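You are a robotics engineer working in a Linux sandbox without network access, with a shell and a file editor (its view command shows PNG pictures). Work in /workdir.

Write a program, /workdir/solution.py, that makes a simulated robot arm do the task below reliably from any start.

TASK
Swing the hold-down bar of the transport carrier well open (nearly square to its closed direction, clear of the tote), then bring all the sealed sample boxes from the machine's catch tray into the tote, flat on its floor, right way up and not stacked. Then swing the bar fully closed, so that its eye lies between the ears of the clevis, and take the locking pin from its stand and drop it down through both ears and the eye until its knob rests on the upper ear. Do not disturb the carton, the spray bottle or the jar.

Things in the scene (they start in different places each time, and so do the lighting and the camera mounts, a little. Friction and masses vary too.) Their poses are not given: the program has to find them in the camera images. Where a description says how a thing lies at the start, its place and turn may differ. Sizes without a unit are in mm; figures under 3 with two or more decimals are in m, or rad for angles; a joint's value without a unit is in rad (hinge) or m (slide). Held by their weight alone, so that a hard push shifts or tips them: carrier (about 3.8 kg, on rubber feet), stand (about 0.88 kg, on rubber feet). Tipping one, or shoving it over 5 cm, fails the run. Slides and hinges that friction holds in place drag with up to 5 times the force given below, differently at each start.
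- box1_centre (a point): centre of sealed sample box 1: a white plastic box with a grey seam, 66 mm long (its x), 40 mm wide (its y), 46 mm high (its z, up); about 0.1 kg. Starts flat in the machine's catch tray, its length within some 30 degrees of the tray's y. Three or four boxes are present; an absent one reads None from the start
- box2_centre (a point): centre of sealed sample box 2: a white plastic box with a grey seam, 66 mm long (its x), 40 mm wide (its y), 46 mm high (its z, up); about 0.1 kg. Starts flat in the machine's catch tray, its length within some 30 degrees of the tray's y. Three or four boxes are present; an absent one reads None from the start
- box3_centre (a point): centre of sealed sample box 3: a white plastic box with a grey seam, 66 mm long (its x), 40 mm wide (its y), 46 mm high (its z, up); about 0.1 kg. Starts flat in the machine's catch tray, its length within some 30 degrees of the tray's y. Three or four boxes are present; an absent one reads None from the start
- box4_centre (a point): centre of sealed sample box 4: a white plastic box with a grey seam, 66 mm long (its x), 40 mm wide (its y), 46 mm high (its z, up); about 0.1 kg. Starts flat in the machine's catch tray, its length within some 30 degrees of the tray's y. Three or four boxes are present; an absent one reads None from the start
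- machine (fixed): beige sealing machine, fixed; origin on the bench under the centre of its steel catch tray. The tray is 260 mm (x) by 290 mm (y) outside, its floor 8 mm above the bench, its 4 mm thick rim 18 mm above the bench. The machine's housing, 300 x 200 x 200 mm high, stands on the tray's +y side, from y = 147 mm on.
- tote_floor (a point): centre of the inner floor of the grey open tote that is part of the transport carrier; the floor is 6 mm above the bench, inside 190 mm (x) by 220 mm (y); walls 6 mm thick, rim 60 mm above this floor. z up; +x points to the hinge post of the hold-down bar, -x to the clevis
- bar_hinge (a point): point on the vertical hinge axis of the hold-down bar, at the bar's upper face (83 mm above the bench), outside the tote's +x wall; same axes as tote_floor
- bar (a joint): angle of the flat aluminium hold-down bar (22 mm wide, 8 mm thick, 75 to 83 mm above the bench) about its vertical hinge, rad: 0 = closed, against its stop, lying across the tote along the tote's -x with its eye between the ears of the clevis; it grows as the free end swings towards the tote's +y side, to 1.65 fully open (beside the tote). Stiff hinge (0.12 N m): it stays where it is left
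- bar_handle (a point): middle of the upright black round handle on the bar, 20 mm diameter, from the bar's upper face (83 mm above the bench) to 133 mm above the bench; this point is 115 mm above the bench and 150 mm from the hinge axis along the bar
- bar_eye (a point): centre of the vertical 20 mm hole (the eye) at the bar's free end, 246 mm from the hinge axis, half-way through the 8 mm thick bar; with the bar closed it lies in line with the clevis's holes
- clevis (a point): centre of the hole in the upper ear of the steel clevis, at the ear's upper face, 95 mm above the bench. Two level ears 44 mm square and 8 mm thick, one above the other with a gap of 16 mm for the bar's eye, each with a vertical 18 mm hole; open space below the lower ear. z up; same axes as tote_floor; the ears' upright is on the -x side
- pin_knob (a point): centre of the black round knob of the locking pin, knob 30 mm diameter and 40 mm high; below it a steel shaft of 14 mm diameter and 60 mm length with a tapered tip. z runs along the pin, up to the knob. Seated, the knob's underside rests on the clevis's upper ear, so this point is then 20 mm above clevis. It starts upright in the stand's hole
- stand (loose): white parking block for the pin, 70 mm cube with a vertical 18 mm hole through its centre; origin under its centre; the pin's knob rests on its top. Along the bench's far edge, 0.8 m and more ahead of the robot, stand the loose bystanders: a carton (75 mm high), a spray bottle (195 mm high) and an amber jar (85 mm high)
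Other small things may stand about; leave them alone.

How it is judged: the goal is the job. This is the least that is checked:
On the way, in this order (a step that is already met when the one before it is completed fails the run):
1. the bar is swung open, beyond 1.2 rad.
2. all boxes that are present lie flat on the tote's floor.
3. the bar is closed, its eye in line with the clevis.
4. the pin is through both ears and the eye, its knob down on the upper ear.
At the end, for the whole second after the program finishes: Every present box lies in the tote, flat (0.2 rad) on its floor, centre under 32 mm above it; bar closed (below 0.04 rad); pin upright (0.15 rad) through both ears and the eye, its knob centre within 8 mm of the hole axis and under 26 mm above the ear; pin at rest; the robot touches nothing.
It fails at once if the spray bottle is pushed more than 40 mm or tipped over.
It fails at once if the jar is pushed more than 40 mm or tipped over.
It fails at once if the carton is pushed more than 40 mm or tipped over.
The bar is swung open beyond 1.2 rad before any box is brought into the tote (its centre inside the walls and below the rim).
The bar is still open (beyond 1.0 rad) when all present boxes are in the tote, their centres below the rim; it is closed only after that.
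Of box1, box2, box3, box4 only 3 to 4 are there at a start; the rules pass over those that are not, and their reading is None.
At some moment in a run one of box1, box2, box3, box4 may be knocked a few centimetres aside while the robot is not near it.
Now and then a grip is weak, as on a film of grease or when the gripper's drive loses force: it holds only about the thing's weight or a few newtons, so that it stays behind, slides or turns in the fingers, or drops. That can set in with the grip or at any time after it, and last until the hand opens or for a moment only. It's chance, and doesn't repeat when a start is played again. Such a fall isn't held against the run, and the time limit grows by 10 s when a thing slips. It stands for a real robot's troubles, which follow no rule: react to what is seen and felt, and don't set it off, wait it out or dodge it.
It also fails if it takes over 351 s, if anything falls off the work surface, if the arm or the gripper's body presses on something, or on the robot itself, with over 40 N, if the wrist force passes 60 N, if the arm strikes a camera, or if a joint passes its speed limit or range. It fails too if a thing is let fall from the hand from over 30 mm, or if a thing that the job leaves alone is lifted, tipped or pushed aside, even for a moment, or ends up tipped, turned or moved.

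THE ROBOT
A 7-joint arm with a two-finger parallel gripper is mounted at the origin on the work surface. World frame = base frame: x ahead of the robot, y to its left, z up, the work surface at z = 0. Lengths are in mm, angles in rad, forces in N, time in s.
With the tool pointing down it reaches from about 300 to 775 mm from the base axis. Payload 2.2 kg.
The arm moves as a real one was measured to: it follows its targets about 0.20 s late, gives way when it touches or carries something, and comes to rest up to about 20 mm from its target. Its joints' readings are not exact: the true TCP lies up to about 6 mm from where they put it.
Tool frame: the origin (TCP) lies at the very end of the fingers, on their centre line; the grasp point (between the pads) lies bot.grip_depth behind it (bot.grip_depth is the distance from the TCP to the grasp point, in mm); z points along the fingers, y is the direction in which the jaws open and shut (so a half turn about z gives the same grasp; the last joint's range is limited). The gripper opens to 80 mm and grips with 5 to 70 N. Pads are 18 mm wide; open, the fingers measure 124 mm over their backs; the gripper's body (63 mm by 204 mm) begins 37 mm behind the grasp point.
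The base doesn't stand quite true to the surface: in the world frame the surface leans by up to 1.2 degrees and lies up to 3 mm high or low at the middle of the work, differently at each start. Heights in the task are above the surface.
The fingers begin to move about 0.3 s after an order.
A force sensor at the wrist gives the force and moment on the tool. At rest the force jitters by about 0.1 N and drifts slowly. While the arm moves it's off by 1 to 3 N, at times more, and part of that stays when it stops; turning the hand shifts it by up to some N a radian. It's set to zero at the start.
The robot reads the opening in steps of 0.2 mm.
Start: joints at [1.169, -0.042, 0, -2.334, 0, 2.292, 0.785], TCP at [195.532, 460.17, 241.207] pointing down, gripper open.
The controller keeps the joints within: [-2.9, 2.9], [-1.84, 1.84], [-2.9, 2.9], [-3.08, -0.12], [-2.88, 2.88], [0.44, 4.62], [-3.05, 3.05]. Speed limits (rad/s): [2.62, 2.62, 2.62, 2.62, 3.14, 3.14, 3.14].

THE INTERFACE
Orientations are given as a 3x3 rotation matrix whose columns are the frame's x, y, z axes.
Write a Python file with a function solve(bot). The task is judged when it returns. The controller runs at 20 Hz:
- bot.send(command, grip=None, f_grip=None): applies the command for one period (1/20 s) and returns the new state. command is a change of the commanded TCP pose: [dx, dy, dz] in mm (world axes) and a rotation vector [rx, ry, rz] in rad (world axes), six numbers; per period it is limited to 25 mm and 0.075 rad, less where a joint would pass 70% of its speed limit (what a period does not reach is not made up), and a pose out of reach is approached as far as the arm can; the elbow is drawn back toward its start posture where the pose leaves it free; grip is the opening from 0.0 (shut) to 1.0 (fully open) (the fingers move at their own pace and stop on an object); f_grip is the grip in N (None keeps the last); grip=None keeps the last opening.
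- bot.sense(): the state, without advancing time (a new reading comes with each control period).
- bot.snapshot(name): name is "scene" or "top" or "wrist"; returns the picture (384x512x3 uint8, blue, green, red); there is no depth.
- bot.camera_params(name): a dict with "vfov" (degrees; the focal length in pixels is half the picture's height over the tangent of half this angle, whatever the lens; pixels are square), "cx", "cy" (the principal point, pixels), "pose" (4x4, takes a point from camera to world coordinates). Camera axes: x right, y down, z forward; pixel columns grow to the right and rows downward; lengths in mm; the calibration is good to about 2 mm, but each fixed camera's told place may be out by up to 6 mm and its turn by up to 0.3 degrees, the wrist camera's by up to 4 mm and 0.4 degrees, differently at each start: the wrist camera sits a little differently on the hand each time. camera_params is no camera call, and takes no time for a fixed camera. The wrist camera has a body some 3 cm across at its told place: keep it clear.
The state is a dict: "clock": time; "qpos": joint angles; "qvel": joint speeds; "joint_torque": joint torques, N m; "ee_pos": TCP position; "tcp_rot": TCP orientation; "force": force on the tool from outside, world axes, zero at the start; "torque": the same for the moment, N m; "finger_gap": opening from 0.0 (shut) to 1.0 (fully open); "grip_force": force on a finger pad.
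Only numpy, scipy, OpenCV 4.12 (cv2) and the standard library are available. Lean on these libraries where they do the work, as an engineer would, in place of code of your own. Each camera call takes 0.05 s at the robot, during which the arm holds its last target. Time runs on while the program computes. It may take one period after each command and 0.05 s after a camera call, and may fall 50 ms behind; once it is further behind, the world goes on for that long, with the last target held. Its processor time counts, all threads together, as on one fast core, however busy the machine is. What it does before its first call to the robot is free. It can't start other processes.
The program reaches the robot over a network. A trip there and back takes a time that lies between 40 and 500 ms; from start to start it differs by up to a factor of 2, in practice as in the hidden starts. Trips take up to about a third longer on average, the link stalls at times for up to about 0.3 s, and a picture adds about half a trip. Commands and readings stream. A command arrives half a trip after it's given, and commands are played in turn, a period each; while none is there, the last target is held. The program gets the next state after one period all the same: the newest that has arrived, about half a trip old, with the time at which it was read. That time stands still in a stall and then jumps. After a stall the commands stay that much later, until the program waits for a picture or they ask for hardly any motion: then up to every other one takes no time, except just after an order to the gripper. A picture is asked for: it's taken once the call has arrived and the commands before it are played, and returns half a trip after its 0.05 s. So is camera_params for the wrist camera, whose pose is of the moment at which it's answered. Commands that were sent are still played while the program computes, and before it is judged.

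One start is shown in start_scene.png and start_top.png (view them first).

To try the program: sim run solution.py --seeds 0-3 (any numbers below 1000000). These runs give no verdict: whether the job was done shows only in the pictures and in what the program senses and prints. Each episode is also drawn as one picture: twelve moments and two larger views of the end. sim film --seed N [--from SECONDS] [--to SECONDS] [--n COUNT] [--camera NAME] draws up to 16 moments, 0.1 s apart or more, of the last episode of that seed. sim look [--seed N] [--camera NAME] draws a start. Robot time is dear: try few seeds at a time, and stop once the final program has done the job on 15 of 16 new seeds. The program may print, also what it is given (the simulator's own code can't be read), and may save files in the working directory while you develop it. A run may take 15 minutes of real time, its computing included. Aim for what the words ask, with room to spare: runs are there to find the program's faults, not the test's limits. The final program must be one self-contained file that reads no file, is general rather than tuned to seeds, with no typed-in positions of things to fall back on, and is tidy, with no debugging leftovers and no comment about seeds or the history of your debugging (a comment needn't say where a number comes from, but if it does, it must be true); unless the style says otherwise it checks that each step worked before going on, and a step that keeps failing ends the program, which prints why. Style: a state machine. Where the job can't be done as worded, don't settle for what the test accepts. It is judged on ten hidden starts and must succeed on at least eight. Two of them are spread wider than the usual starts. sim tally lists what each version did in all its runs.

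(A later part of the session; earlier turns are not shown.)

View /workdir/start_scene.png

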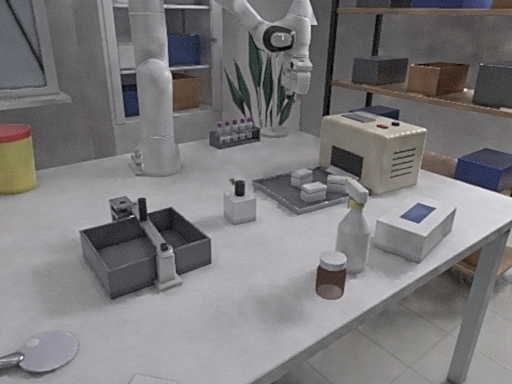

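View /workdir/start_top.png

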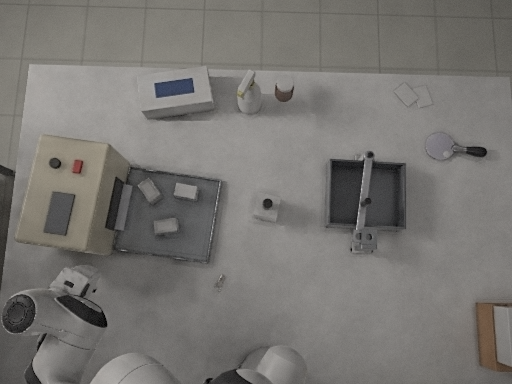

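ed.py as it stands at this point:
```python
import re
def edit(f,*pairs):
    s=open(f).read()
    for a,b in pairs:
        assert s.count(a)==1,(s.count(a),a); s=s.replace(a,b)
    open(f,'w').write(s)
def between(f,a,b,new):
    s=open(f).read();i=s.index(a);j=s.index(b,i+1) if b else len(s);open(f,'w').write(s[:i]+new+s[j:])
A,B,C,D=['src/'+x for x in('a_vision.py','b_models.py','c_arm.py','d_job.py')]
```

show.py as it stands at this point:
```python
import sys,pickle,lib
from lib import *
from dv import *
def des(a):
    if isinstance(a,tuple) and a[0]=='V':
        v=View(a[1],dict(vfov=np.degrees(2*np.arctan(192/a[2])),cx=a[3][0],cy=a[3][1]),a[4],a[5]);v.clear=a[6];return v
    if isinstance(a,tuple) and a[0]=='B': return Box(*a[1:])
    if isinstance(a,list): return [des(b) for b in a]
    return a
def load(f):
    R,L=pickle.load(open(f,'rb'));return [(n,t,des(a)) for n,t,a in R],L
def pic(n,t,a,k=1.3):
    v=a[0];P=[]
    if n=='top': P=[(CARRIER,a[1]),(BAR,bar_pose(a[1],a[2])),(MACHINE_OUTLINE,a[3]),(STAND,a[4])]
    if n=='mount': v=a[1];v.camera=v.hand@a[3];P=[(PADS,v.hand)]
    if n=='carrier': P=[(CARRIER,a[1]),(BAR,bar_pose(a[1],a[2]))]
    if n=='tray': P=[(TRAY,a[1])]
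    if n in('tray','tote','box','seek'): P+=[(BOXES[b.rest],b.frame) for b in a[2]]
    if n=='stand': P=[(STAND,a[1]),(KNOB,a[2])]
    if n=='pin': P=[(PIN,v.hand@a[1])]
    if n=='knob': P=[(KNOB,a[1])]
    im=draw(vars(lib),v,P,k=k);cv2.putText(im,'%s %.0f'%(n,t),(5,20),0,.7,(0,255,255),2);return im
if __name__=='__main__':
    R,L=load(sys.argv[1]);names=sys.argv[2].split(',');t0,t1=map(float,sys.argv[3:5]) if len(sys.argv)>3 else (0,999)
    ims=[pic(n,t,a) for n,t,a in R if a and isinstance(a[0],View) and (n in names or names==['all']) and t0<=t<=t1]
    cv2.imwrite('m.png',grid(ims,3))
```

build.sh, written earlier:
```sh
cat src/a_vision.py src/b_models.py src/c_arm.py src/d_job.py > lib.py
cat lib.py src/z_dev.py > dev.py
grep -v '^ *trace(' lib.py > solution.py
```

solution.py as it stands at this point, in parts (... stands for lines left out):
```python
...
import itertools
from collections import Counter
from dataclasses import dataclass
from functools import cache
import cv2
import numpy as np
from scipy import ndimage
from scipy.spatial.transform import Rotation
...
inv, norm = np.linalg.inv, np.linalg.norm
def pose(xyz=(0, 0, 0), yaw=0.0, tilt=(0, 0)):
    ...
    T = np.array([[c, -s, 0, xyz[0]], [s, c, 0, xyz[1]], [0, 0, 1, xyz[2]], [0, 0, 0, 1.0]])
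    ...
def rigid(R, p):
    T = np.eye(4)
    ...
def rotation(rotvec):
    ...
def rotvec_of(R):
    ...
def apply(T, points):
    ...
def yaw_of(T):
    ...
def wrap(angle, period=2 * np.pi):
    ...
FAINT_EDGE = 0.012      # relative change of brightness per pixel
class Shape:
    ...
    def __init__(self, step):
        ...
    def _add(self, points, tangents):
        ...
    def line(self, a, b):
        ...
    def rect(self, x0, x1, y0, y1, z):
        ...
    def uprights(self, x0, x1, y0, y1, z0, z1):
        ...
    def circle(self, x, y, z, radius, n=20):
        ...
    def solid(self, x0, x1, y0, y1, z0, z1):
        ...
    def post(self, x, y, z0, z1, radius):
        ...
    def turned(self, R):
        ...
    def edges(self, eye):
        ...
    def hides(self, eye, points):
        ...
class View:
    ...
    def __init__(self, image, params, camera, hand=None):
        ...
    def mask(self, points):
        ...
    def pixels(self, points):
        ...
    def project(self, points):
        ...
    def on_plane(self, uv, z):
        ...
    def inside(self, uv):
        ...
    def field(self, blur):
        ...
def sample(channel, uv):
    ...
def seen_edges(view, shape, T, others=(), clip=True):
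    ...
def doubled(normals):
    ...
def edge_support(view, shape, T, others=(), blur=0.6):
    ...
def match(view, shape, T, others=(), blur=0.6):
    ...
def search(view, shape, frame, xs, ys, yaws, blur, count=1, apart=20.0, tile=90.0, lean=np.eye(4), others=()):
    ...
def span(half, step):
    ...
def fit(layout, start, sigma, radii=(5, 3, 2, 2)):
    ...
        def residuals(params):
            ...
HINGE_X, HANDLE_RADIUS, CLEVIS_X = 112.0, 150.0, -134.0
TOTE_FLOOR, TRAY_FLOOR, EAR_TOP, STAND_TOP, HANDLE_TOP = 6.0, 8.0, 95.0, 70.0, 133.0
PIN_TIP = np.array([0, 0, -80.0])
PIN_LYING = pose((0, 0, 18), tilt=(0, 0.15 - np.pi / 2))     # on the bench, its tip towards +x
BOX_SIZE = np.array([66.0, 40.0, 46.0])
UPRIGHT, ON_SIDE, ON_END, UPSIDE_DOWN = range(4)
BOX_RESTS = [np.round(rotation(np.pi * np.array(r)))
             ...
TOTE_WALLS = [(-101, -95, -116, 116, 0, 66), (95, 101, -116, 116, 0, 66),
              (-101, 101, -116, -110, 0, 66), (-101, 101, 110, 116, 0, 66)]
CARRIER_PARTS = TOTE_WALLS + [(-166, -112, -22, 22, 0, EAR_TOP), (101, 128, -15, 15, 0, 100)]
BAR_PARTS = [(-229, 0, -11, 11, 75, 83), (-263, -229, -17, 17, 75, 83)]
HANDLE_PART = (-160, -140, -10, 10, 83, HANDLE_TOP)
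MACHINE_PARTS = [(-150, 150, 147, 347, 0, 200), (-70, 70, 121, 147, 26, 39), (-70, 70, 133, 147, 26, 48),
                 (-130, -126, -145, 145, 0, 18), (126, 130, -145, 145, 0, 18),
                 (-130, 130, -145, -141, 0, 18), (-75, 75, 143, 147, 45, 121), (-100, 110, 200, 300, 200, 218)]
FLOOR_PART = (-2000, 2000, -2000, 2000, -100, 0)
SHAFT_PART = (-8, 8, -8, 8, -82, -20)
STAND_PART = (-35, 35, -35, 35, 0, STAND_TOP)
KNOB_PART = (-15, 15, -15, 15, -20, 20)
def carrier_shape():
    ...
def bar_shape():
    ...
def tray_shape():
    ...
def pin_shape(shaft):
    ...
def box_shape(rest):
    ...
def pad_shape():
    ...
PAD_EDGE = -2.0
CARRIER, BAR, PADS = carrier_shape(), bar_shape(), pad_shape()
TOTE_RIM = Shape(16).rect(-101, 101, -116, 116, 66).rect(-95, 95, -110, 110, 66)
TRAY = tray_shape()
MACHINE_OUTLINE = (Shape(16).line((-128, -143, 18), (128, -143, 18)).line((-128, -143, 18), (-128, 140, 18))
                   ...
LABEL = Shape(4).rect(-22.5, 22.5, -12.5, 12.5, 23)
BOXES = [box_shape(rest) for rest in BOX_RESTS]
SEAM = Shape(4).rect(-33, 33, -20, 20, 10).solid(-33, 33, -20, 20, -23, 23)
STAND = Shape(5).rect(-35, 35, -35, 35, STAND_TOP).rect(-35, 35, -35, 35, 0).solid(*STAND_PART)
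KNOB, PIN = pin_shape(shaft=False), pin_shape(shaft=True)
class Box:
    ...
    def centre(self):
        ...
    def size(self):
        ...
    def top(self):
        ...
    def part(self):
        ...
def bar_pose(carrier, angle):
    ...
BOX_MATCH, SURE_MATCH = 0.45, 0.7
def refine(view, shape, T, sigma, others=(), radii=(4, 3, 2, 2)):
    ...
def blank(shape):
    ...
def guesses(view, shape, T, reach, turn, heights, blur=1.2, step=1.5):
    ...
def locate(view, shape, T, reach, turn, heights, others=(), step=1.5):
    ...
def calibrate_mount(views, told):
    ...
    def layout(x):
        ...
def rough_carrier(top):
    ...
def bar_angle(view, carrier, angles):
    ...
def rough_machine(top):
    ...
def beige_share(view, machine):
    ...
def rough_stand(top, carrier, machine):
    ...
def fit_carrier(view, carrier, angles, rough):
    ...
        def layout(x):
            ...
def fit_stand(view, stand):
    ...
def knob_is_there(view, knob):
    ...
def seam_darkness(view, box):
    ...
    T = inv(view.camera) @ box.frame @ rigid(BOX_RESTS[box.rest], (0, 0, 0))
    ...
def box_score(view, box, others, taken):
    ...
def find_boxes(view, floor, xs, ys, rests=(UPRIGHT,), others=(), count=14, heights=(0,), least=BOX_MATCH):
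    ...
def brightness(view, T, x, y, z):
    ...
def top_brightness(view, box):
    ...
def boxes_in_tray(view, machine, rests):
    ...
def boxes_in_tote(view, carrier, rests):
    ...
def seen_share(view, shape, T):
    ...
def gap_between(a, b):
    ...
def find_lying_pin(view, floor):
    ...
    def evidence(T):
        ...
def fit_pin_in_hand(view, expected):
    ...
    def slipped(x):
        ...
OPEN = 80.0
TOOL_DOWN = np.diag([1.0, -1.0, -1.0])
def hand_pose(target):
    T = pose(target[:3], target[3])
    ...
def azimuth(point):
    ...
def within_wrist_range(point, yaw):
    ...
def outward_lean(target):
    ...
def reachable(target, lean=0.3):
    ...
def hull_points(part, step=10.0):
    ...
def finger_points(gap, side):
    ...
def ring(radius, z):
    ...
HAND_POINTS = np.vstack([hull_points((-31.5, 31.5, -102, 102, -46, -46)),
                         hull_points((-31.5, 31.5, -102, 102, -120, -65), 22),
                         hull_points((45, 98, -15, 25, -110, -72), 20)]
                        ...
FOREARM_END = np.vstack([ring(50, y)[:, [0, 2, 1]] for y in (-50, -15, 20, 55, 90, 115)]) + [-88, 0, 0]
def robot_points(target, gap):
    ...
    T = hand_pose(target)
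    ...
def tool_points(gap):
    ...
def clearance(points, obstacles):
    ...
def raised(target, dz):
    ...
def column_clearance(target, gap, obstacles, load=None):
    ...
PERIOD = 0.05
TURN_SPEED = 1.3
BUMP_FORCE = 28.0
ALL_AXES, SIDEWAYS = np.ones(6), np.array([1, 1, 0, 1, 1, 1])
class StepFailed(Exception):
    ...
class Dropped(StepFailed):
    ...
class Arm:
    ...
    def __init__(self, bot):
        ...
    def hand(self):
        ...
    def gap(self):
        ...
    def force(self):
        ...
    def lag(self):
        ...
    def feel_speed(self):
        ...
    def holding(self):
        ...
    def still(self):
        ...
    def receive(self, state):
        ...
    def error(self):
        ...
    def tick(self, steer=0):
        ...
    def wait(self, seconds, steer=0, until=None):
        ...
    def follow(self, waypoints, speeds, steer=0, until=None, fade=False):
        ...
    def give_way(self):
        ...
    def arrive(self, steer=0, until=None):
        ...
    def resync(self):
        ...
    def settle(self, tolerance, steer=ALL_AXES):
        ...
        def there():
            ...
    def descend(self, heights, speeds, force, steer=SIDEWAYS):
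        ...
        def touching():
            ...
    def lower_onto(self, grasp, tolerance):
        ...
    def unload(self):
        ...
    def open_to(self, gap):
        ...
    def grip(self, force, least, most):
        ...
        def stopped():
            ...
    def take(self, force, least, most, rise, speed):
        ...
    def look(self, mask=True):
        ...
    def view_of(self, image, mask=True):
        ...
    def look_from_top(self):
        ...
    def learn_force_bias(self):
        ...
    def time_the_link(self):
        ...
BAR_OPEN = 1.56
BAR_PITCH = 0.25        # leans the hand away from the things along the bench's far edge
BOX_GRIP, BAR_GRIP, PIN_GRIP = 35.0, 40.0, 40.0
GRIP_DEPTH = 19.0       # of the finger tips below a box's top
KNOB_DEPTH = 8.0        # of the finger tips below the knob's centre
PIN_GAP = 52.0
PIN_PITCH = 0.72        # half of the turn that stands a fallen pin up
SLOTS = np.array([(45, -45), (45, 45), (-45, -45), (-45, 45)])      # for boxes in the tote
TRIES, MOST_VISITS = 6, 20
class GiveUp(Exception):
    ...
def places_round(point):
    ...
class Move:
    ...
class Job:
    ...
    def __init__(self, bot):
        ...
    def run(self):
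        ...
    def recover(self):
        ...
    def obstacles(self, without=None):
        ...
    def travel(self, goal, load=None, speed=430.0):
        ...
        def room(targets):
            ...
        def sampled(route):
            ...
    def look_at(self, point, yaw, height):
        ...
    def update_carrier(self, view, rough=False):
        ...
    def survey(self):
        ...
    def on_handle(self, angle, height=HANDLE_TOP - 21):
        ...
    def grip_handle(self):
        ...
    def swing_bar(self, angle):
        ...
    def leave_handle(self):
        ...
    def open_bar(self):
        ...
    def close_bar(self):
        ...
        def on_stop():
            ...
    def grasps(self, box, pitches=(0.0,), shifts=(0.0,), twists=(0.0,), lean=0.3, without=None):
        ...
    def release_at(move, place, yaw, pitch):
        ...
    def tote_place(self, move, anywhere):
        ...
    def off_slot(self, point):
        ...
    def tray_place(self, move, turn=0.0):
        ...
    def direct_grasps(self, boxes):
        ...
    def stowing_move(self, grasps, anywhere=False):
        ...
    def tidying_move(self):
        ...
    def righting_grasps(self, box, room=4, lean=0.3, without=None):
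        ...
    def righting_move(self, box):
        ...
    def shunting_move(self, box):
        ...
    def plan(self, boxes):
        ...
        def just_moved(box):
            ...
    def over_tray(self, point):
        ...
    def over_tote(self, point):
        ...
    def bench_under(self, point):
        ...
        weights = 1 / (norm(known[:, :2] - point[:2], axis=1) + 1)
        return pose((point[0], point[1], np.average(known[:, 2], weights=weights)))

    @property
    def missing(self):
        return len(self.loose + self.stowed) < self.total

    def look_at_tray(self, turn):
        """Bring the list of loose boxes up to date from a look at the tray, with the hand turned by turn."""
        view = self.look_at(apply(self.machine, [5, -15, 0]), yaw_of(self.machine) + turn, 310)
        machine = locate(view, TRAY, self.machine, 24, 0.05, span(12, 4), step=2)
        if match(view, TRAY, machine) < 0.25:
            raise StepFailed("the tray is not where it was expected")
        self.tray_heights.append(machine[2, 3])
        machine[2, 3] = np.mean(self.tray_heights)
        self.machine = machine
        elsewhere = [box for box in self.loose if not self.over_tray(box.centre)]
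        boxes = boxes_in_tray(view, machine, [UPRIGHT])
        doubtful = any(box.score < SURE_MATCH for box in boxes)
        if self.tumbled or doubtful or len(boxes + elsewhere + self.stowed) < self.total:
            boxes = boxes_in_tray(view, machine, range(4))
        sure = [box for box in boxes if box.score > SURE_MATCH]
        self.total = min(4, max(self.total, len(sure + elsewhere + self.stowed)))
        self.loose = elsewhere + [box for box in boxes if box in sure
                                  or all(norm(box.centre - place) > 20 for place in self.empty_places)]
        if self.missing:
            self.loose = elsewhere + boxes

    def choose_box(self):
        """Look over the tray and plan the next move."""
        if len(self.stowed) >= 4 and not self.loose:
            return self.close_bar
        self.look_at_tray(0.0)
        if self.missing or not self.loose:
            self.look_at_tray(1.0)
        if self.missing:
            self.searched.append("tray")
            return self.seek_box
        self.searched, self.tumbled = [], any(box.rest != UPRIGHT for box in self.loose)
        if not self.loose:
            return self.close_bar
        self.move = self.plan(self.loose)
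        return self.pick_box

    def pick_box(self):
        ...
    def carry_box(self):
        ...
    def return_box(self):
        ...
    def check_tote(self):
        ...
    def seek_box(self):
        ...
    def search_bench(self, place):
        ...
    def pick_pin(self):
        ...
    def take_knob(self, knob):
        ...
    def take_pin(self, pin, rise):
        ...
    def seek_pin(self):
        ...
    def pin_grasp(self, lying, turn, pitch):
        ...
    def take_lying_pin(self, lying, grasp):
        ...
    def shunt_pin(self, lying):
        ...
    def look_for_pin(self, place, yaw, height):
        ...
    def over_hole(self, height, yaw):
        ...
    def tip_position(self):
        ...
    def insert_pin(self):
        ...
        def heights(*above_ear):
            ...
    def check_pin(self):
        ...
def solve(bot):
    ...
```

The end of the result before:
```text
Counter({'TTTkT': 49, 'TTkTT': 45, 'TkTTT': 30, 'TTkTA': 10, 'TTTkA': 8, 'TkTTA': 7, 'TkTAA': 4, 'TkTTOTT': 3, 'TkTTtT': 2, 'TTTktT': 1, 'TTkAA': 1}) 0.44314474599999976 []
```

```bash
cd /workdir && cat > e20.py <<'E'
from ed import *
edit(D,('''    def look_at_tray(self, turn):
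        """Bring the list of loose boxes up to date from a look at the tray, with the hand turned by turn."""
        view = self.look_at(apply(self.machine, [5, -15, 0]), yaw_of(self.machine) + turn, 310)''','''    def look_at_tray(self, centre, turn):
        """Bring the list of loose boxes up to date from a look at a point of the tray."""
        view = self.look_at(apply(self.machine, centre), yaw_of(self.machine) + turn, 310)'''),
('''        self.look_at_tray(0.0)
        if self.missing or not self.loose:
            self.look_at_tray(1.0)
''','''        self.look_at_tray([5, -15, 0], 0)
        if self.missing or not self.loose:          # shadows and glare differ from another side
            first = self.loose
            self.look_at_tray([0, 10, 0], np.pi / 2)
            self.loose = max(first, self.loose, key=len)
'''))
E
python e20.py; sh build.sh; sim run dev.py --seeds 101,102,104,105 > out.txt; grep -v ' carrier \| s  [cp]\|set down\| plan ' out.txt | cut -c1-220
```

```text
seed 101: ran (179.96 s, 8.47 s of it while the program computed)
  peaks (forces smoothed over 0.04 s; joint_speed as a share of its limit): {'wrist_N': 13.8, 'joint_speed': 0.65}
  printed:
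       0.1 s  survey
          .1.7 top [ 563.7 -133.1    0.3] y-0.047 | 0.585 | [408.4 374.7   6.4] y-0.006 | [530.  140.8   0. ] y0.500
       6.7 s  open_bar
          .22.2 tray [420.4 374.8  -8.1] y-0.009 | B0[387.6 437.9  22.8] y2.26 s0.86 B0[459.4 329.5  22.9] y0.28 s0.83 B0[363.6 314.9  22.8] y1.60 s0.81 B0[481.7 433.3  22.9] y1.16 s0.79
          .24.5 box B0[459.4 329.5  22.9] y0.28 s0.83 | B0[455.9 331.4  25.2] y0.26 s0.88
          .39.9 tote [ 567.2 -138.9    1.5] y-0.027 | B0[ 576.1 -207.    32.1] y0.01 s0.79
          .43.0 tray [420.4 374.5  -8.5] y-0.009 | B0[363.5 314.7  22.5] y1.59 s0.86 B0[387.1 437.9  22.3] y2.25 s0.82 B0[481.7 433.3  22.4] y1.17 s0.74
          .46.3 box B0[363.5 314.7  22.5] y1.59 s0.86 | B0[359.5 316.1  20.6] y1.60 s0.94
          .61.1 tote [ 567.3 -138.5    1.5] y-0.025 | B0[ 576.4 -206.7   32.3] y0.00 s0.89 B0[617.5 -99.4  30.6] y3.12 s0.79
          .63.9 tray [419.8 375.4  -8.7] y-0.007 | B0[386.9 438.3  22.2] y2.26 s0.82 B0[480.7 434.4  22.3] y1.17 s0.68
          .68.9 box B0[386.9 438.3  22.2] y2.26 s0.82 | B0[385.1 440.   22.4] y2.25 s0.92
          .83.5 tray [419.8 375.2  -8.7] y-0.010 | B0[424.5 333.4  22.2] y2.39 s0.78 B0[481.1 433.8  22.3] y1.16 s0.75
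          .85.7 box B0[424.5 333.4  22.2] y2.39 s0.78 | B0[421.6 336.1  22.4] y2.40 s0.78
              the grip is weak: gripping again
          .102.4 tote [ 567.2 -138.8    1.4] y-0.026 | B0[525.6 -99.   28.8] y-0.03 s0.87 B0[ 576.3 -207.2   32.2] y-0.00 s0.85 B0[617.7 -99.5  30.5] y-0.01 s0.81
          .105.7 tray [420.3 374.6  -8.7] y-0.009 | B0[481.7 433.2  22.2] y1.16 s0.74
          .108.8 box B0[481.7 433.2  22.2] y1.16 s0.74 | B0[478.6 433.9  22.4] y1.16 s0.74
          .121.8 tray [419.8 375.2  -8.8] y-0.010 | B0[425.6 327.2  22.2] y0.80 s0.75
          .124.6 box B0[425.6 327.2  22.2] y0.80 s0.75 | B0[423.  329.5  24.1] y-2.36 s0.81
          .139.4 tote [ 567.2 -138.8    1.4] y-0.026 | B0[617.5 -99.6  30.5] y-0.02 s0.83 B0[ 576.4 -207.2   32.3] y0.00 s0.83 B0[525.2 -98.5  28.5] y3.11 s0.81 B0[ 519.8 -184.6   30.5] y1.55 s0.75
          .156.4 stand [533.1 142.5  -3.9] y0.522 | [532.  142.6  86.1] y0.522 | 0.711 | True
     163.6 s  insert_pin
          .166.5 pin [ -0.2   0.  -12.5] y0.001 | 0.782 | [ 0.4  0.  -7.7] y0.001 | [ 0.01 -0.   -1.  ]
          .171.5 aimed [0.39 0.29 4.59]
          .175.5 inserted [  0.34   1.71 -58.76] | [-2.38  0.94  7.07]
          .178.4 knob [ 432.2 -132.4  115.1] y-0.025 | -0.000 | 0.634
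    Done after 178 s.
    saved data/run_21885839.pkl trips [0.16670000000000001, 0.1583, 0.16669999999999996]
seed 102: ran (143.93 s, 7.27 s of it while the program computed)
  peaks (forces smoothed over 0.04 s; joint_speed as a share of its limit): {'wrist_N': 11.55, 'joint_speed': 0.62}
  printed:
       0.1 s  survey
          .2.1 top [ 506.1 -246.2    1.5] y0.016 | 0.600 | [458.1 366.1  -0.5] y-0.004 | [471.4  92.    0. ] y0.100
       7.2 s  open_bar
          .23.6 tray [458.3 359.7  -0.3] y-0.008 | B0[548.1 344.7  30.9] y0.06 s0.95 B0[395.7 319.2  30.8] y0.13 s0.82 B0[407.3 412.2  30.6] y0.59 s0.74
          .26.4 box B0[548.1 344.7  30.9] y0.06 s0.95 | B0[543.2 346.4  31.1] y0.06 s0.84
          .43.8 tote [ 504.9 -254.8   -3.7] y0.027 | B0[ 555.  -300.6   25.7] y0.05 s0.93
          .47.2 tray [458.6 359.3  -0.3] y-0.008 | B0[396.  318.8  30.7] y0.13 s0.79 B0[407.1 412.1  30.5] y0.61 s0.72
          .50.0 box B0[396.  318.8  30.7] y0.13 s0.79 | B0[390.8 322.6  30.7] y0.13 s0.85
          .65.8 tote [ 505.7 -254.8   -3.1] y0.029 | B0[ 555.9 -300.3   26.5] y0.06 s0.93 B0[ 546.7 -214.2   26. ] y0.02 s0.85
          .69.4 tray [458.5 359.3  -0.3] y-0.008 | B0[407.3 412.1  30.6] y0.61 s0.68
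          .73.6 box B0[407.3 412.1  30.6] y0.61 s0.68 | B0[403.8 417.6  30.7] y0.62 s0.77
          .90.8 tote [ 505.6 -255.2   -3.1] y0.029 | B0[ 555.9 -300.7   26.6] y0.05 s0.94 B0[ 464.  -303.4   25.7] y1.61 s0.87 B0[ 546.8 -214.6   25.9] y-3.12 s0.79
          .94.4 tray [458.5 359.4  -0.4] y-0.008
          .97.9 tray [459.4 360.9   0.1] y-0.009
          .118.5 stand [470.9  87.8  -1.3] y0.078 | [471.4  87.9  88.6] y0.078 | 0.816 | True
     126.2 s  insert_pin
          .129.8 pin [-1.   0.1 -9.9] y-0.001 | 0.805 | [-0.3  0.  -6.5] y-0.001 | [ 0.01  0.02 -1.  ]
          .135.3 aimed [ 0.66 -0.43  4.17]
          .139.4 inserted [  0.95   1.32 -58.6 ] | [-2.53  2.72  7.97]
          .142.4 knob [ 370.  -258.   110.7] y0.034 | 0.000 | 0.577
    Done after 142 s.
    saved data/run_21830380.pkl trips [0.20839999999999997, 0.20830000000000004, 0.19999999999999996]
seed 104: ran (220.02 s, 19.15 s of it while the program computed)
  peaks (forces smoothed over 0.04 s; joint_speed as a share of its limit): {'wrist_N': 12.34, 'joint_speed': 0.62}
  printed:
       0.1 s  survey
          .1.6 top [ 515.6 -227.7    0.4] y-0.035 | 0.420 | [547.3 195.8   6.5] y-0.099 | [559.9 -45.3   0. ] y0.000
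       6.7 s  open_bar
          .21.4 tray [563.1 188.1  -1.3] y-0.094 | B0[609.  136.4  29.8] y0.28 s0.90 B0[619.  246.   29.7] y0.58 s0.89 B0[508.8 224.5  29.6] y-0.11 s0.78 B0[503.9 140.6  29.7] y1.62 s0.77
          .24.3 box B0[503.9 140.6  29.7] y1.62 s0.77 | B0[500.5 146.4  29.8] y1.62 s0.75
          .38.7 tote [ 525.5 -234.7   -1.6] y-0.020 | B0[ 574.7 -282.1   27.3] y0.01 s0.93
          .41.7 tray [563.7 187.7  -1.4] y-0.092 | B0[646.3 122.   29.7] y0.30 s0.96 B0[618.8 246.   29.6] y0.57 s0.83 B0[508.4 223.9  29.5] y3.04 s0.73
          .44.4 box B0[508.4 223.9  29.5] y3.04 s0.73 | B0[506.1 228.3  31.9] y3.07 s0.94
          .59.9 tote [ 525.5 -234.5   -1.6] y-0.018 | B0[ 574.7 -281.9   27.5] y0.00 s0.95 B0[ 571.5 -196.3   27. ] y-0.03 s0.80
          .62.8 tray [563.8 187.8  -1.4] y-0.091 | B0[646.2 122.1  29.7] y0.29 s0.97 B0[618.6 246.3  29.5] y0.58 s0.80
          .65.4 box B0[646.2 122.1  29.7] y0.29 s0.97 | B0[643.9 125.8  31.6] y0.30 s0.53
          .80.1 tote [ 525.4 -234.7   -1.6] y-0.018 | B0[ 574.7 -281.8   27.6] y0.01 s0.95 B0[ 481.3 -281.1   27.8] y1.55 s0.83 B0[ 571.6 -196.6   27. ] y3.12 s0.83
          .83.1 tray [563.7 187.7  -1.5] y-0.092 | B0[618.7 246.1  29.5] y0.58 s0.80
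          .89.1 box B0[618.7 246.1  29.5] y0.58 s0.80 | B0[616.5 247.7  30. ] y0.57 s0.88
          .106.1 tray [563.4 188.4  -1.5] y-0.090 | B0[563.7 142.5  29.4] y0.70 s0.81
          .108.4 box B0[563.7 142.5  29.4] y0.70 s0.81 | B0[559.7 146.2  27.4] y0.74 s0.91
          .122.4 tote [ 525.4 -234.7   -1.6] y-0.017 | B0[ 574.8 -281.8   27.6] y0.02 s0.94 B0[ 481.3 -281.1   27.8] y1.55 s0.86 B0[ 571.7 -196.5   26.9] y-0.03 s0.85 B0[ 484.4 -196.3   27.1] y3.10 s0.79
          .138.5 stand [538.  -62.6  -1.8] y-0.025 | [530.4 -70.6  88.2] y-0.025 | 0.096 | False
     138.5 s  seek_pin
          .140.0 lying None
          .143.1 lying None
          .146.7 lying None
          .150.6 lying None
          .154.0 lying [698.9 -46.9   2.1] y-3.088
          .157.2 lying [ 576.9 -165.7    2.2] y-1.693
     173.1 s  seek_pin
          .175.7 lying [575.6 143.3   2.5] y2.170
          .179.0 lying [573.9 146.7   2.5] y2.030
     194.2 s  insert_pin
          .202.4 pin [ 2.5 -0.4 -5.4] y0.044 | 0.610 | [ 0.3  0.  -6.6] y0.003 | [-0.79  0.02 -0.61]
          .208.8 aimed [ 0.81 -0.46  4.7 ]
          .212.8 inserted [  1.29   4.8  -62.09] | [1.21 2.09 2.95]
          .218.5 knob [ 390.2 -230.9  114.6] y-0.014 | 0.000 | 0.783
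    Done after 218 s.
    saved data/run_22010380.pkl trips [0.1417, 0.1416, 0.1417]
seed 105: ran (178.21 s, 11.88 s of it while the program computed)
  peaks (forces smoothed over 0.04 s; joint_speed as a share of its limit): {'wrist_N': 13.31, 'joint_speed': 0.64}
  printed:
       0.1 s  survey
          .1.8 top [ 487.7 -310.4    2. ] y0.005 | 0.405 | [495.5 372.8  -6. ] y-0.110 | [529.2 120.4   0. ] y-0.400
       6.8 s  open_bar
          .23.9 tray [490.  363.3   0.9] y-0.103 | B0[546.  418.2  31.9] y1.45 s0.84 B0[450.3 310.1  31.8] y2.11 s0.79 B0[476.5 417.5  31.9] y1.39 s0.61
          .27.7 box B0[450.3 310.1  31.8] y2.11 s0.79 | B0[446.3 313.6  32.1] y2.15 s0.74
              the grip is weak: gripping again
          .45.5 tote [ 483.2 -323.9    5.2] y0.026 | B0[ 493.  -349.9   34.4] y0.03 s0.82
          .49.5 tray [490.  363.2   0.8] y-0.103 | B0[546.  418.5  31.8] y1.45 s0.83 B0[476.8 417.9  31.8] y1.41 s0.60
          .53.9 box B0[546.  418.5  31.8] y1.45 s0.83 | B0[542.4 419.9  32.2] y1.48 s0.90
          .67.4 tray [489.  363.6   0.9] y-0.103 | B0[493.6 317.1  31.9] y1.45 s0.83 B0[475.6 417.9  31.8] y1.39 s0.61
          .71.6 box B0[493.6 317.1  31.9] y1.45 s0.83 | B0[490.4 318.5  33.7] y1.47 s0.95
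          .86.8 tote [ 483.5 -323.8    5.4] y0.027 | B0[ 528.6 -282.4   33.3] y0.01 s0.88 B0[ 493.5 -349.8   34.6] y0.04 s0.85
          .90.5 tray [490.1 363.    0.9] y-0.103 | B0[476.8 417.7  31.8] y1.39 s0.63
          .95.2 box B0[476.8 417.7  31.8] y1.39 s0.63 | B0[471.5 420.   31.8] y1.42 s0.82
          .109.1 tray [489.1 363.6   0.9] y-0.103 | B0[493.9 317.7  31.9] y1.45 s0.80
          .112.0 box B0[493.9 317.7  31.9] y1.45 s0.80 | B0[490.6 319.2  33.8] y1.47 s0.96
          .127.2 tote [ 483.3 -324.     5.3] y0.027 | B0[ 493.3 -349.9   34.6] y0.04 s0.91 B0[ 528.6 -282.6   33.2] y-3.13 s0.89 B0[ 439.2 -287.1   33.9] y-3.14 s0.79
          .130.8 tray [490.1 363.    0.9] y-0.103
          .133.8 tray [486.4 364.9   0.3] y-0.105
          .152.9 stand [529.9 112.2   3.3] y-0.310 | [530.7 112.4  93.2] y-0.310 | 0.820 | True
     160.5 s  insert_pin
          .164.5 pin [ -0.1  -0.1 -11.7] y-0.009 | 0.767 | [-0.1  0.  -7.1] y-0.009 | [ 0.08  0.   -1.  ]
          .169.7 aimed [ 0.83 -0.25  4.14]
          .173.8 inserted [  2.18   1.37 -65.06] | [ 0.22 -0.13  1.71]
          .176.7 knob [ 349.5 -326.2  121.6] y0.030 | 0.000 | 0.583
    Done after 177 s.
    saved data/run_21892333.pkl trips [0.175, 0.17500000000000004, 0.16669999999999996]
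seed 101 drawn, picture: /workdir/pics/film_28_101.png
seed 102 drawn, picture: /workdir/pics/film_28_102.png
seed 104 drawn, picture: /workdir/pics/film_28_104.png
seed 105 drawn, picture: /workdir/pics/film_28_105.png
4 run
```

View /workdir/pics/film_28_104.png

```bash
cd /workdir && sim film --seed 104 --from 11 --to 19 --n 16 --camera top; python show.py data/run_22010380.pkl top,carrier,stand 0 140
```

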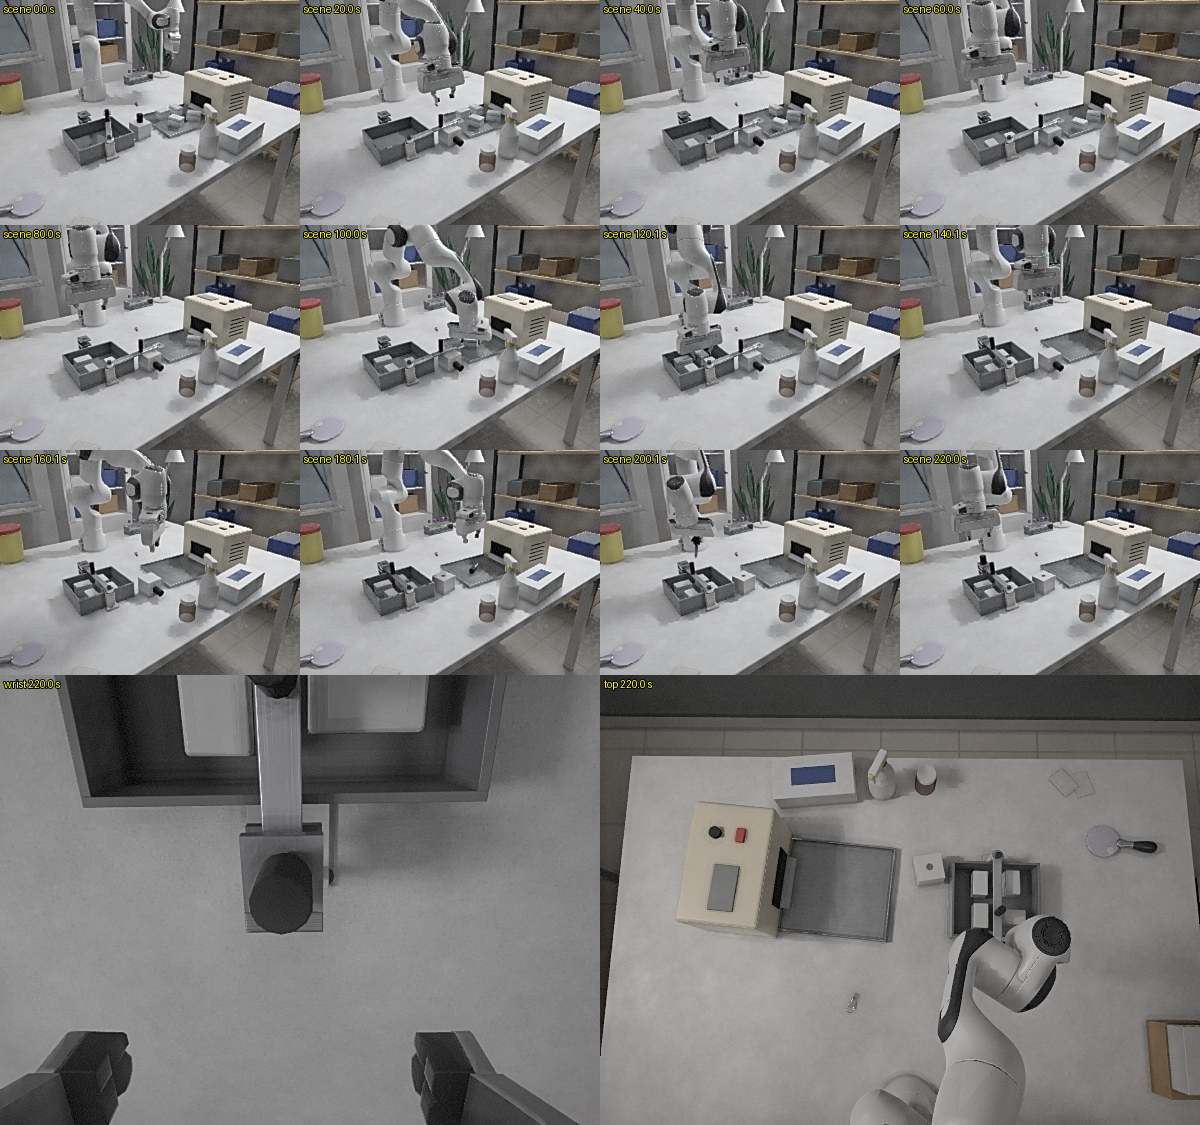

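```text
picture: /workdir/pics/part_1_104.png
```

```bash
cd /workdir && ls; ls pics | head -50 | tr '\n' ' '; cat dv.py; time sim look --seed 104 --camera top
```

```text
after.txt
before.txt
build.sh
data
dev.py
devb.py
devp.py
devs.py
dv.py
e1.py
e10.py
e11.py
e12.py
e13.py
e14.py
e15.py
e16.py
e17.py
e18.py
e19.py
e2.py
e20.py
e3.py
e4.py
e5.py
e6.py
e7.py
e8.py
e9.py
ed.py
lg.py
lib.py
looks
m.png
m2.png
out.txt
outb.txt
outp.txt
pics
probe.py
show.py
solution.py
src
start_scene.png
start_top.png
t1.py
t10.py
t11.py
t12.py
t13.py
t14.py
t15.py
t2.py
t3.py
t4.py
t5.py
t6.py
t7.py
t8.py
t9.py
v.py
film_10_10.png film_12_11.png film_12_3.png film_13_10.png film_14_10.png film_17_24.png film_17_30.png film_17_6.png film_18_12.png film_1_0.png film_22_100.png film_22_101.png film_22_102.png film_22_103.png film_24_101.png film_24_102.png film_28_101.png film_28_102.png film_28_104.png film_28_105.png film_2_0.png film_5_15.png film_5_19.png film_5_9.png film_9_18.png film_9_19.png film_9_24.png film_9_6.png look_1.png look_2.png look_3.png look_4.png look_5.png look_6.png look_7.png look_8.png part_0_101.png part_1_104.png import cv2,numpy as np
np.set_printoptions(precision=3,suppress=True,linewidth=170)
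def draw(G,view,parts,k=2,cam=False,im=None):
    if im is None: im=cv2.resize(view.image,None,fx=k,fy=k,interpolation=cv2.INTER_CUBIC)
    ps=[(s,T if cam else np.linalg.inv(view.camera)@T) for s,T in parts]
    for s,T in ps:
        p,n=G['seen_edges'](view,s,T,ps)
        for u in view.pixels(G['apply'](T,p)): cv2.circle(im,tuple(np.round(((u+.5)*k-.5)*8).astype(int)),8,(0,0,255),-1,cv2.LINE_AA,3)
    return im
def grid(ims,n):
    ims=list(ims)
    while len(ims)%n: ims.append(ims[0]*0)
    return np.vstack([np.hstack(ims[i:i+n]) for i in range(0,len(ims),n)])
picture: /workdir/pics/look_33.png

real	0m0.872s
user	0m0.040s
sys	0m0.020s
```

```bash
cd /workdir && ls looks | head -5; mkdir -p tops; for s in $(seq 200 319) 104; do f=$(sim look --seed $s --camera top | sed 's/picture: //'); mv $f tops/$s.png; done; cat > t16.py <<'E'
from show import *
import glob
from multiprocessing import Pool
R,L=load('data/run_22010380.pkl');V=R[0][2][0]
def f(fn):
    im=cv2.imread(fn)
    if im.shape[0]!=384: im=cv2.resize(im,(512,384),interpolation=cv2.INTER_AREA)
    v=View(im,dict(vfov=np.degrees(2*np.arctan(192/V.focal)),cx=V.centre[0],cy=V.centre[1]),V.camera)
    c,b=rough_carrier(v);m=rough_machine(v);s=rough_stand(v,c,m)
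    if s is None: return fn,None
    p=apply(inv(c),s[:3,3])-[112,0,0];r=norm(p[:2]);a=np.arctan2(p[1],-p[0])
    return fn,round(r),round(a,2),round(b,2),round(apply(bar_pose(c,1.56),[-263,-17,0])[0]),round(match(v,CARRIER,c),2),np.round(c[:2,3]).tolist(),round(yaw_of(c),2)
r=Pool(4).map(f,sorted(glob.glob('tops/*.png')))
print([x for x in r if x[1] is None]);r=[x for x in r if x[1] is not None]
for x in sorted(r,key=lambda x:x[1])[:45]: print(x)
print(np.percentile([x[1:6] for x in r],[0,5,25,50,75,95,100],axis=0))
E
python t16.py
```

```text
top_10.png
top_11.png
top_12.png
top_13.png
top_14.png
[]
('tops/104.png', 198, np.float64(1.19), np.float64(0.43), 617, 0.63, [516.0, -228.0], np.float64(-0.03))
('tops/230.png', 223, np.float64(1.02), np.float64(0.27), 567, 0.6, [533.0, -266.0], np.float64(0.22))
('tops/302.png', 236, np.float64(1.54), np.float64(0.54), 546, 0.68, [495.0, -299.0], np.float64(0.15))
('tops/278.png', 238, np.float64(0.98), np.float64(0.55), 567, 0.59, [510.0, -292.0], np.float64(0.13))
('tops/203.png', 245, np.float64(0.85), np.float64(0.46), 582, 0.72, [494.0, -294.0], np.float64(0.01))
('tops/286.png', 315, np.float64(0.92), np.float64(0.48), 615, 0.68, [500.0, -320.0], np.float64(-0.09))
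('tops/298.png', 315, np.float64(0.69), np.float64(0.42), 686, 0.49, [579.0, -111.0], np.float64(-0.06))
('tops/210.png', 317, np.float64(0.96), np.float64(0.51), 581, 0.67, [492.0, -276.0], np.float64(0.01))
('tops/212.png', 319, np.float64(1.23), np.float64(0.21), 631, 0.58, [555.0, -247.0], np.float64(0.06))
('tops/216.png', 319, np.float64(1.05), np.float64(0.12), 671, 0.58, [575.0, -225.0], np.float64(-0.02))
('tops/295.png', 319, np.float64(1.55), np.float64(0.21), 540, 0.63, [472.0, -332.0], np.float64(0.09))
('tops/242.png', 320, np.float64(1.23), np.float64(0.46), 620, 0.63, [535.0, -328.0], np.float64(0.03))
('tops/268.png', 320, np.float64(0.49), np.float64(0.21), 706, 0.6, [596.0, -207.0], np.float64(-0.07))
('tops/247.png', 321, np.float64(1.25), np.float64(0.11), 614, 0.65, [562.0, -259.0], np.float64(0.15))
('tops/263.png', 321, np.float64(1.33), np.float64(0.57), 568, 0.71, [498.0, -335.0], np.float64(0.08))
('tops/267.png', 321, np.float64(0.97), np.float64(0.24), 597, 0.58, [532.0, -264.0], np.float64(0.1))
('tops/304.png', 321, np.float64(0.78), np.float64(0.27), 665, 0.7, [542.0, -223.0], np.float64(-0.12))
('tops/318.png', 321, np.float64(0.86), np.float64(0.46), 637, 0.64, [552.0, -336.0], np.float64(0.03))
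('tops/285.png', 322, np.float64(1.04), np.float64(0.39), 572, 0.65, [501.0, -286.0], np.float64(0.08))
('tops/238.png', 323, np.float64(0.72), np.float64(0.45), 657, 0.67, [549.0, -196.0], np.float64(-0.06))
('tops/204.png', 324, np.float64(1.19), np.float64(0.58), 596, 0.59, [489.0, -188.0], np.float64(-0.06))
('tops/229.png', 325, np.float64(0.46), np.float64(0.3), 682, 0.64, [588.0, -168.0], np.float64(-0.01))
('tops/217.png', 326, np.float64(0.69), np.float64(0.55), 635, 0.56, [565.0, -122.0], np.float64(0.08))
('tops/262.png', 326, np.float64(1.11), np.float64(0.32), 626, 0.63, [546.0, -246.0], np.float64(0.05))
('tops/297.png', 326, np.float64(1.4), np.float64(0.55), 536, 0.62, [459.0, -355.0], np.float64(0.06))
('tops/222.png', 327, np.float64(0.9), np.float64(0.39), 626, 0.55, [531.0, -211.0], np.float64(-0.01))
('tops/236.png', 327, np.float64(1.21), np.float64(0.2), 576, 0.64, [492.0, -315.0], np.float64(0.03))
('tops/258.png', 327, np.float64(0.49), np.float64(0.29), 681, 0.68, [589.0, -123.0], np.float64(0.0))
('tops/284.png', 327, np.float64(1.44), np.float64(0.57), 574, 0.61, [495.0, -338.0], np.float64(0.05))
('tops/273.png', 328, np.float64(0.62), np.float64(0.55), 670, 0.56, [575.0, -210.0], np.float64(-0.01))
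('tops/289.png', 328, np.float64(0.83), np.float64(0.16), 671, 0.6, [554.0, -277.0], np.float64(-0.1))
('tops/313.png', 328, np.float64(1.29), np.float64(0.11), 530, 0.61, [457.0, -313.0], np.float64(0.07))
('tops/231.png', 329, np.float64(1.12), np.float64(0.57), 623, 0.59, [501.0, -345.0], np.float64(-0.12))
('tops/253.png', 329, np.float64(1.0), np.float64(0.2), 608, 0.63, [503.0, -296.0], np.float64(-0.05))
('tops/287.png', 329, np.float64(0.72), np.float64(0.1), 680, 0.49, [598.0, -133.0], np.float64(0.04))
('tops/294.png', 329, np.float64(0.82), np.float64(0.51), 636, 0.62, [537.0, -319.0], np.float64(-0.03))
('tops/214.png', 330, np.float64(1.18), np.float64(0.33), 630, 0.65, [498.0, -337.0], np.float64(-0.15))
('tops/228.png', 330, np.float64(1.28), np.float64(0.16), 603, 0.64, [547.0, -277.0], np.float64(0.14))
('tops/314.png', 330, np.float64(1.03), np.float64(0.54), 592, 0.64, [490.0, -333.0], np.float64(-0.04))
('tops/274.png', 331, np.float64(0.68), np.float64(0.14), 641, 0.52, [562.0, -162.0], np.float64(0.05))
('tops/315.png', 332, np.float64(0.83), np.float64(0.3), 620, 0.62, [550.0, -175.0], np.float64(0.08))
('tops/292.png', 333, np.float64(1.41), np.float64(0.16), 580, 0.58, [496.0, -324.0], np.float64(0.03))
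('tops/235.png', 334, np.float64(0.71), np.float64(0.39), 621, 0.59, [521.0, -152.0], np.float64(-0.03))
('tops/239.png', 334, np.float64(0.97), np.float64(0.58), 632, 0.57, [507.0, -352.0], np.float64(-0.13))
('tops/282.png', 334, np.float64(0.94), np.float64(0.49), 606, 0.61, [512.0, -295.0], np.float64(-0.01))
[[198.     0.46   0.1  511.     0.47]
 [315.     0.69   0.12 545.     0.55]
 [328.     0.88   0.21 586.     0.59]
 [350.     1.04   0.33 618.     0.62]
 [379.     1.21   0.49 645.     0.65]
 [433.     1.41   0.57 682.     0.71]
 [846.     1.55   0.6  714.     0.74]]
```

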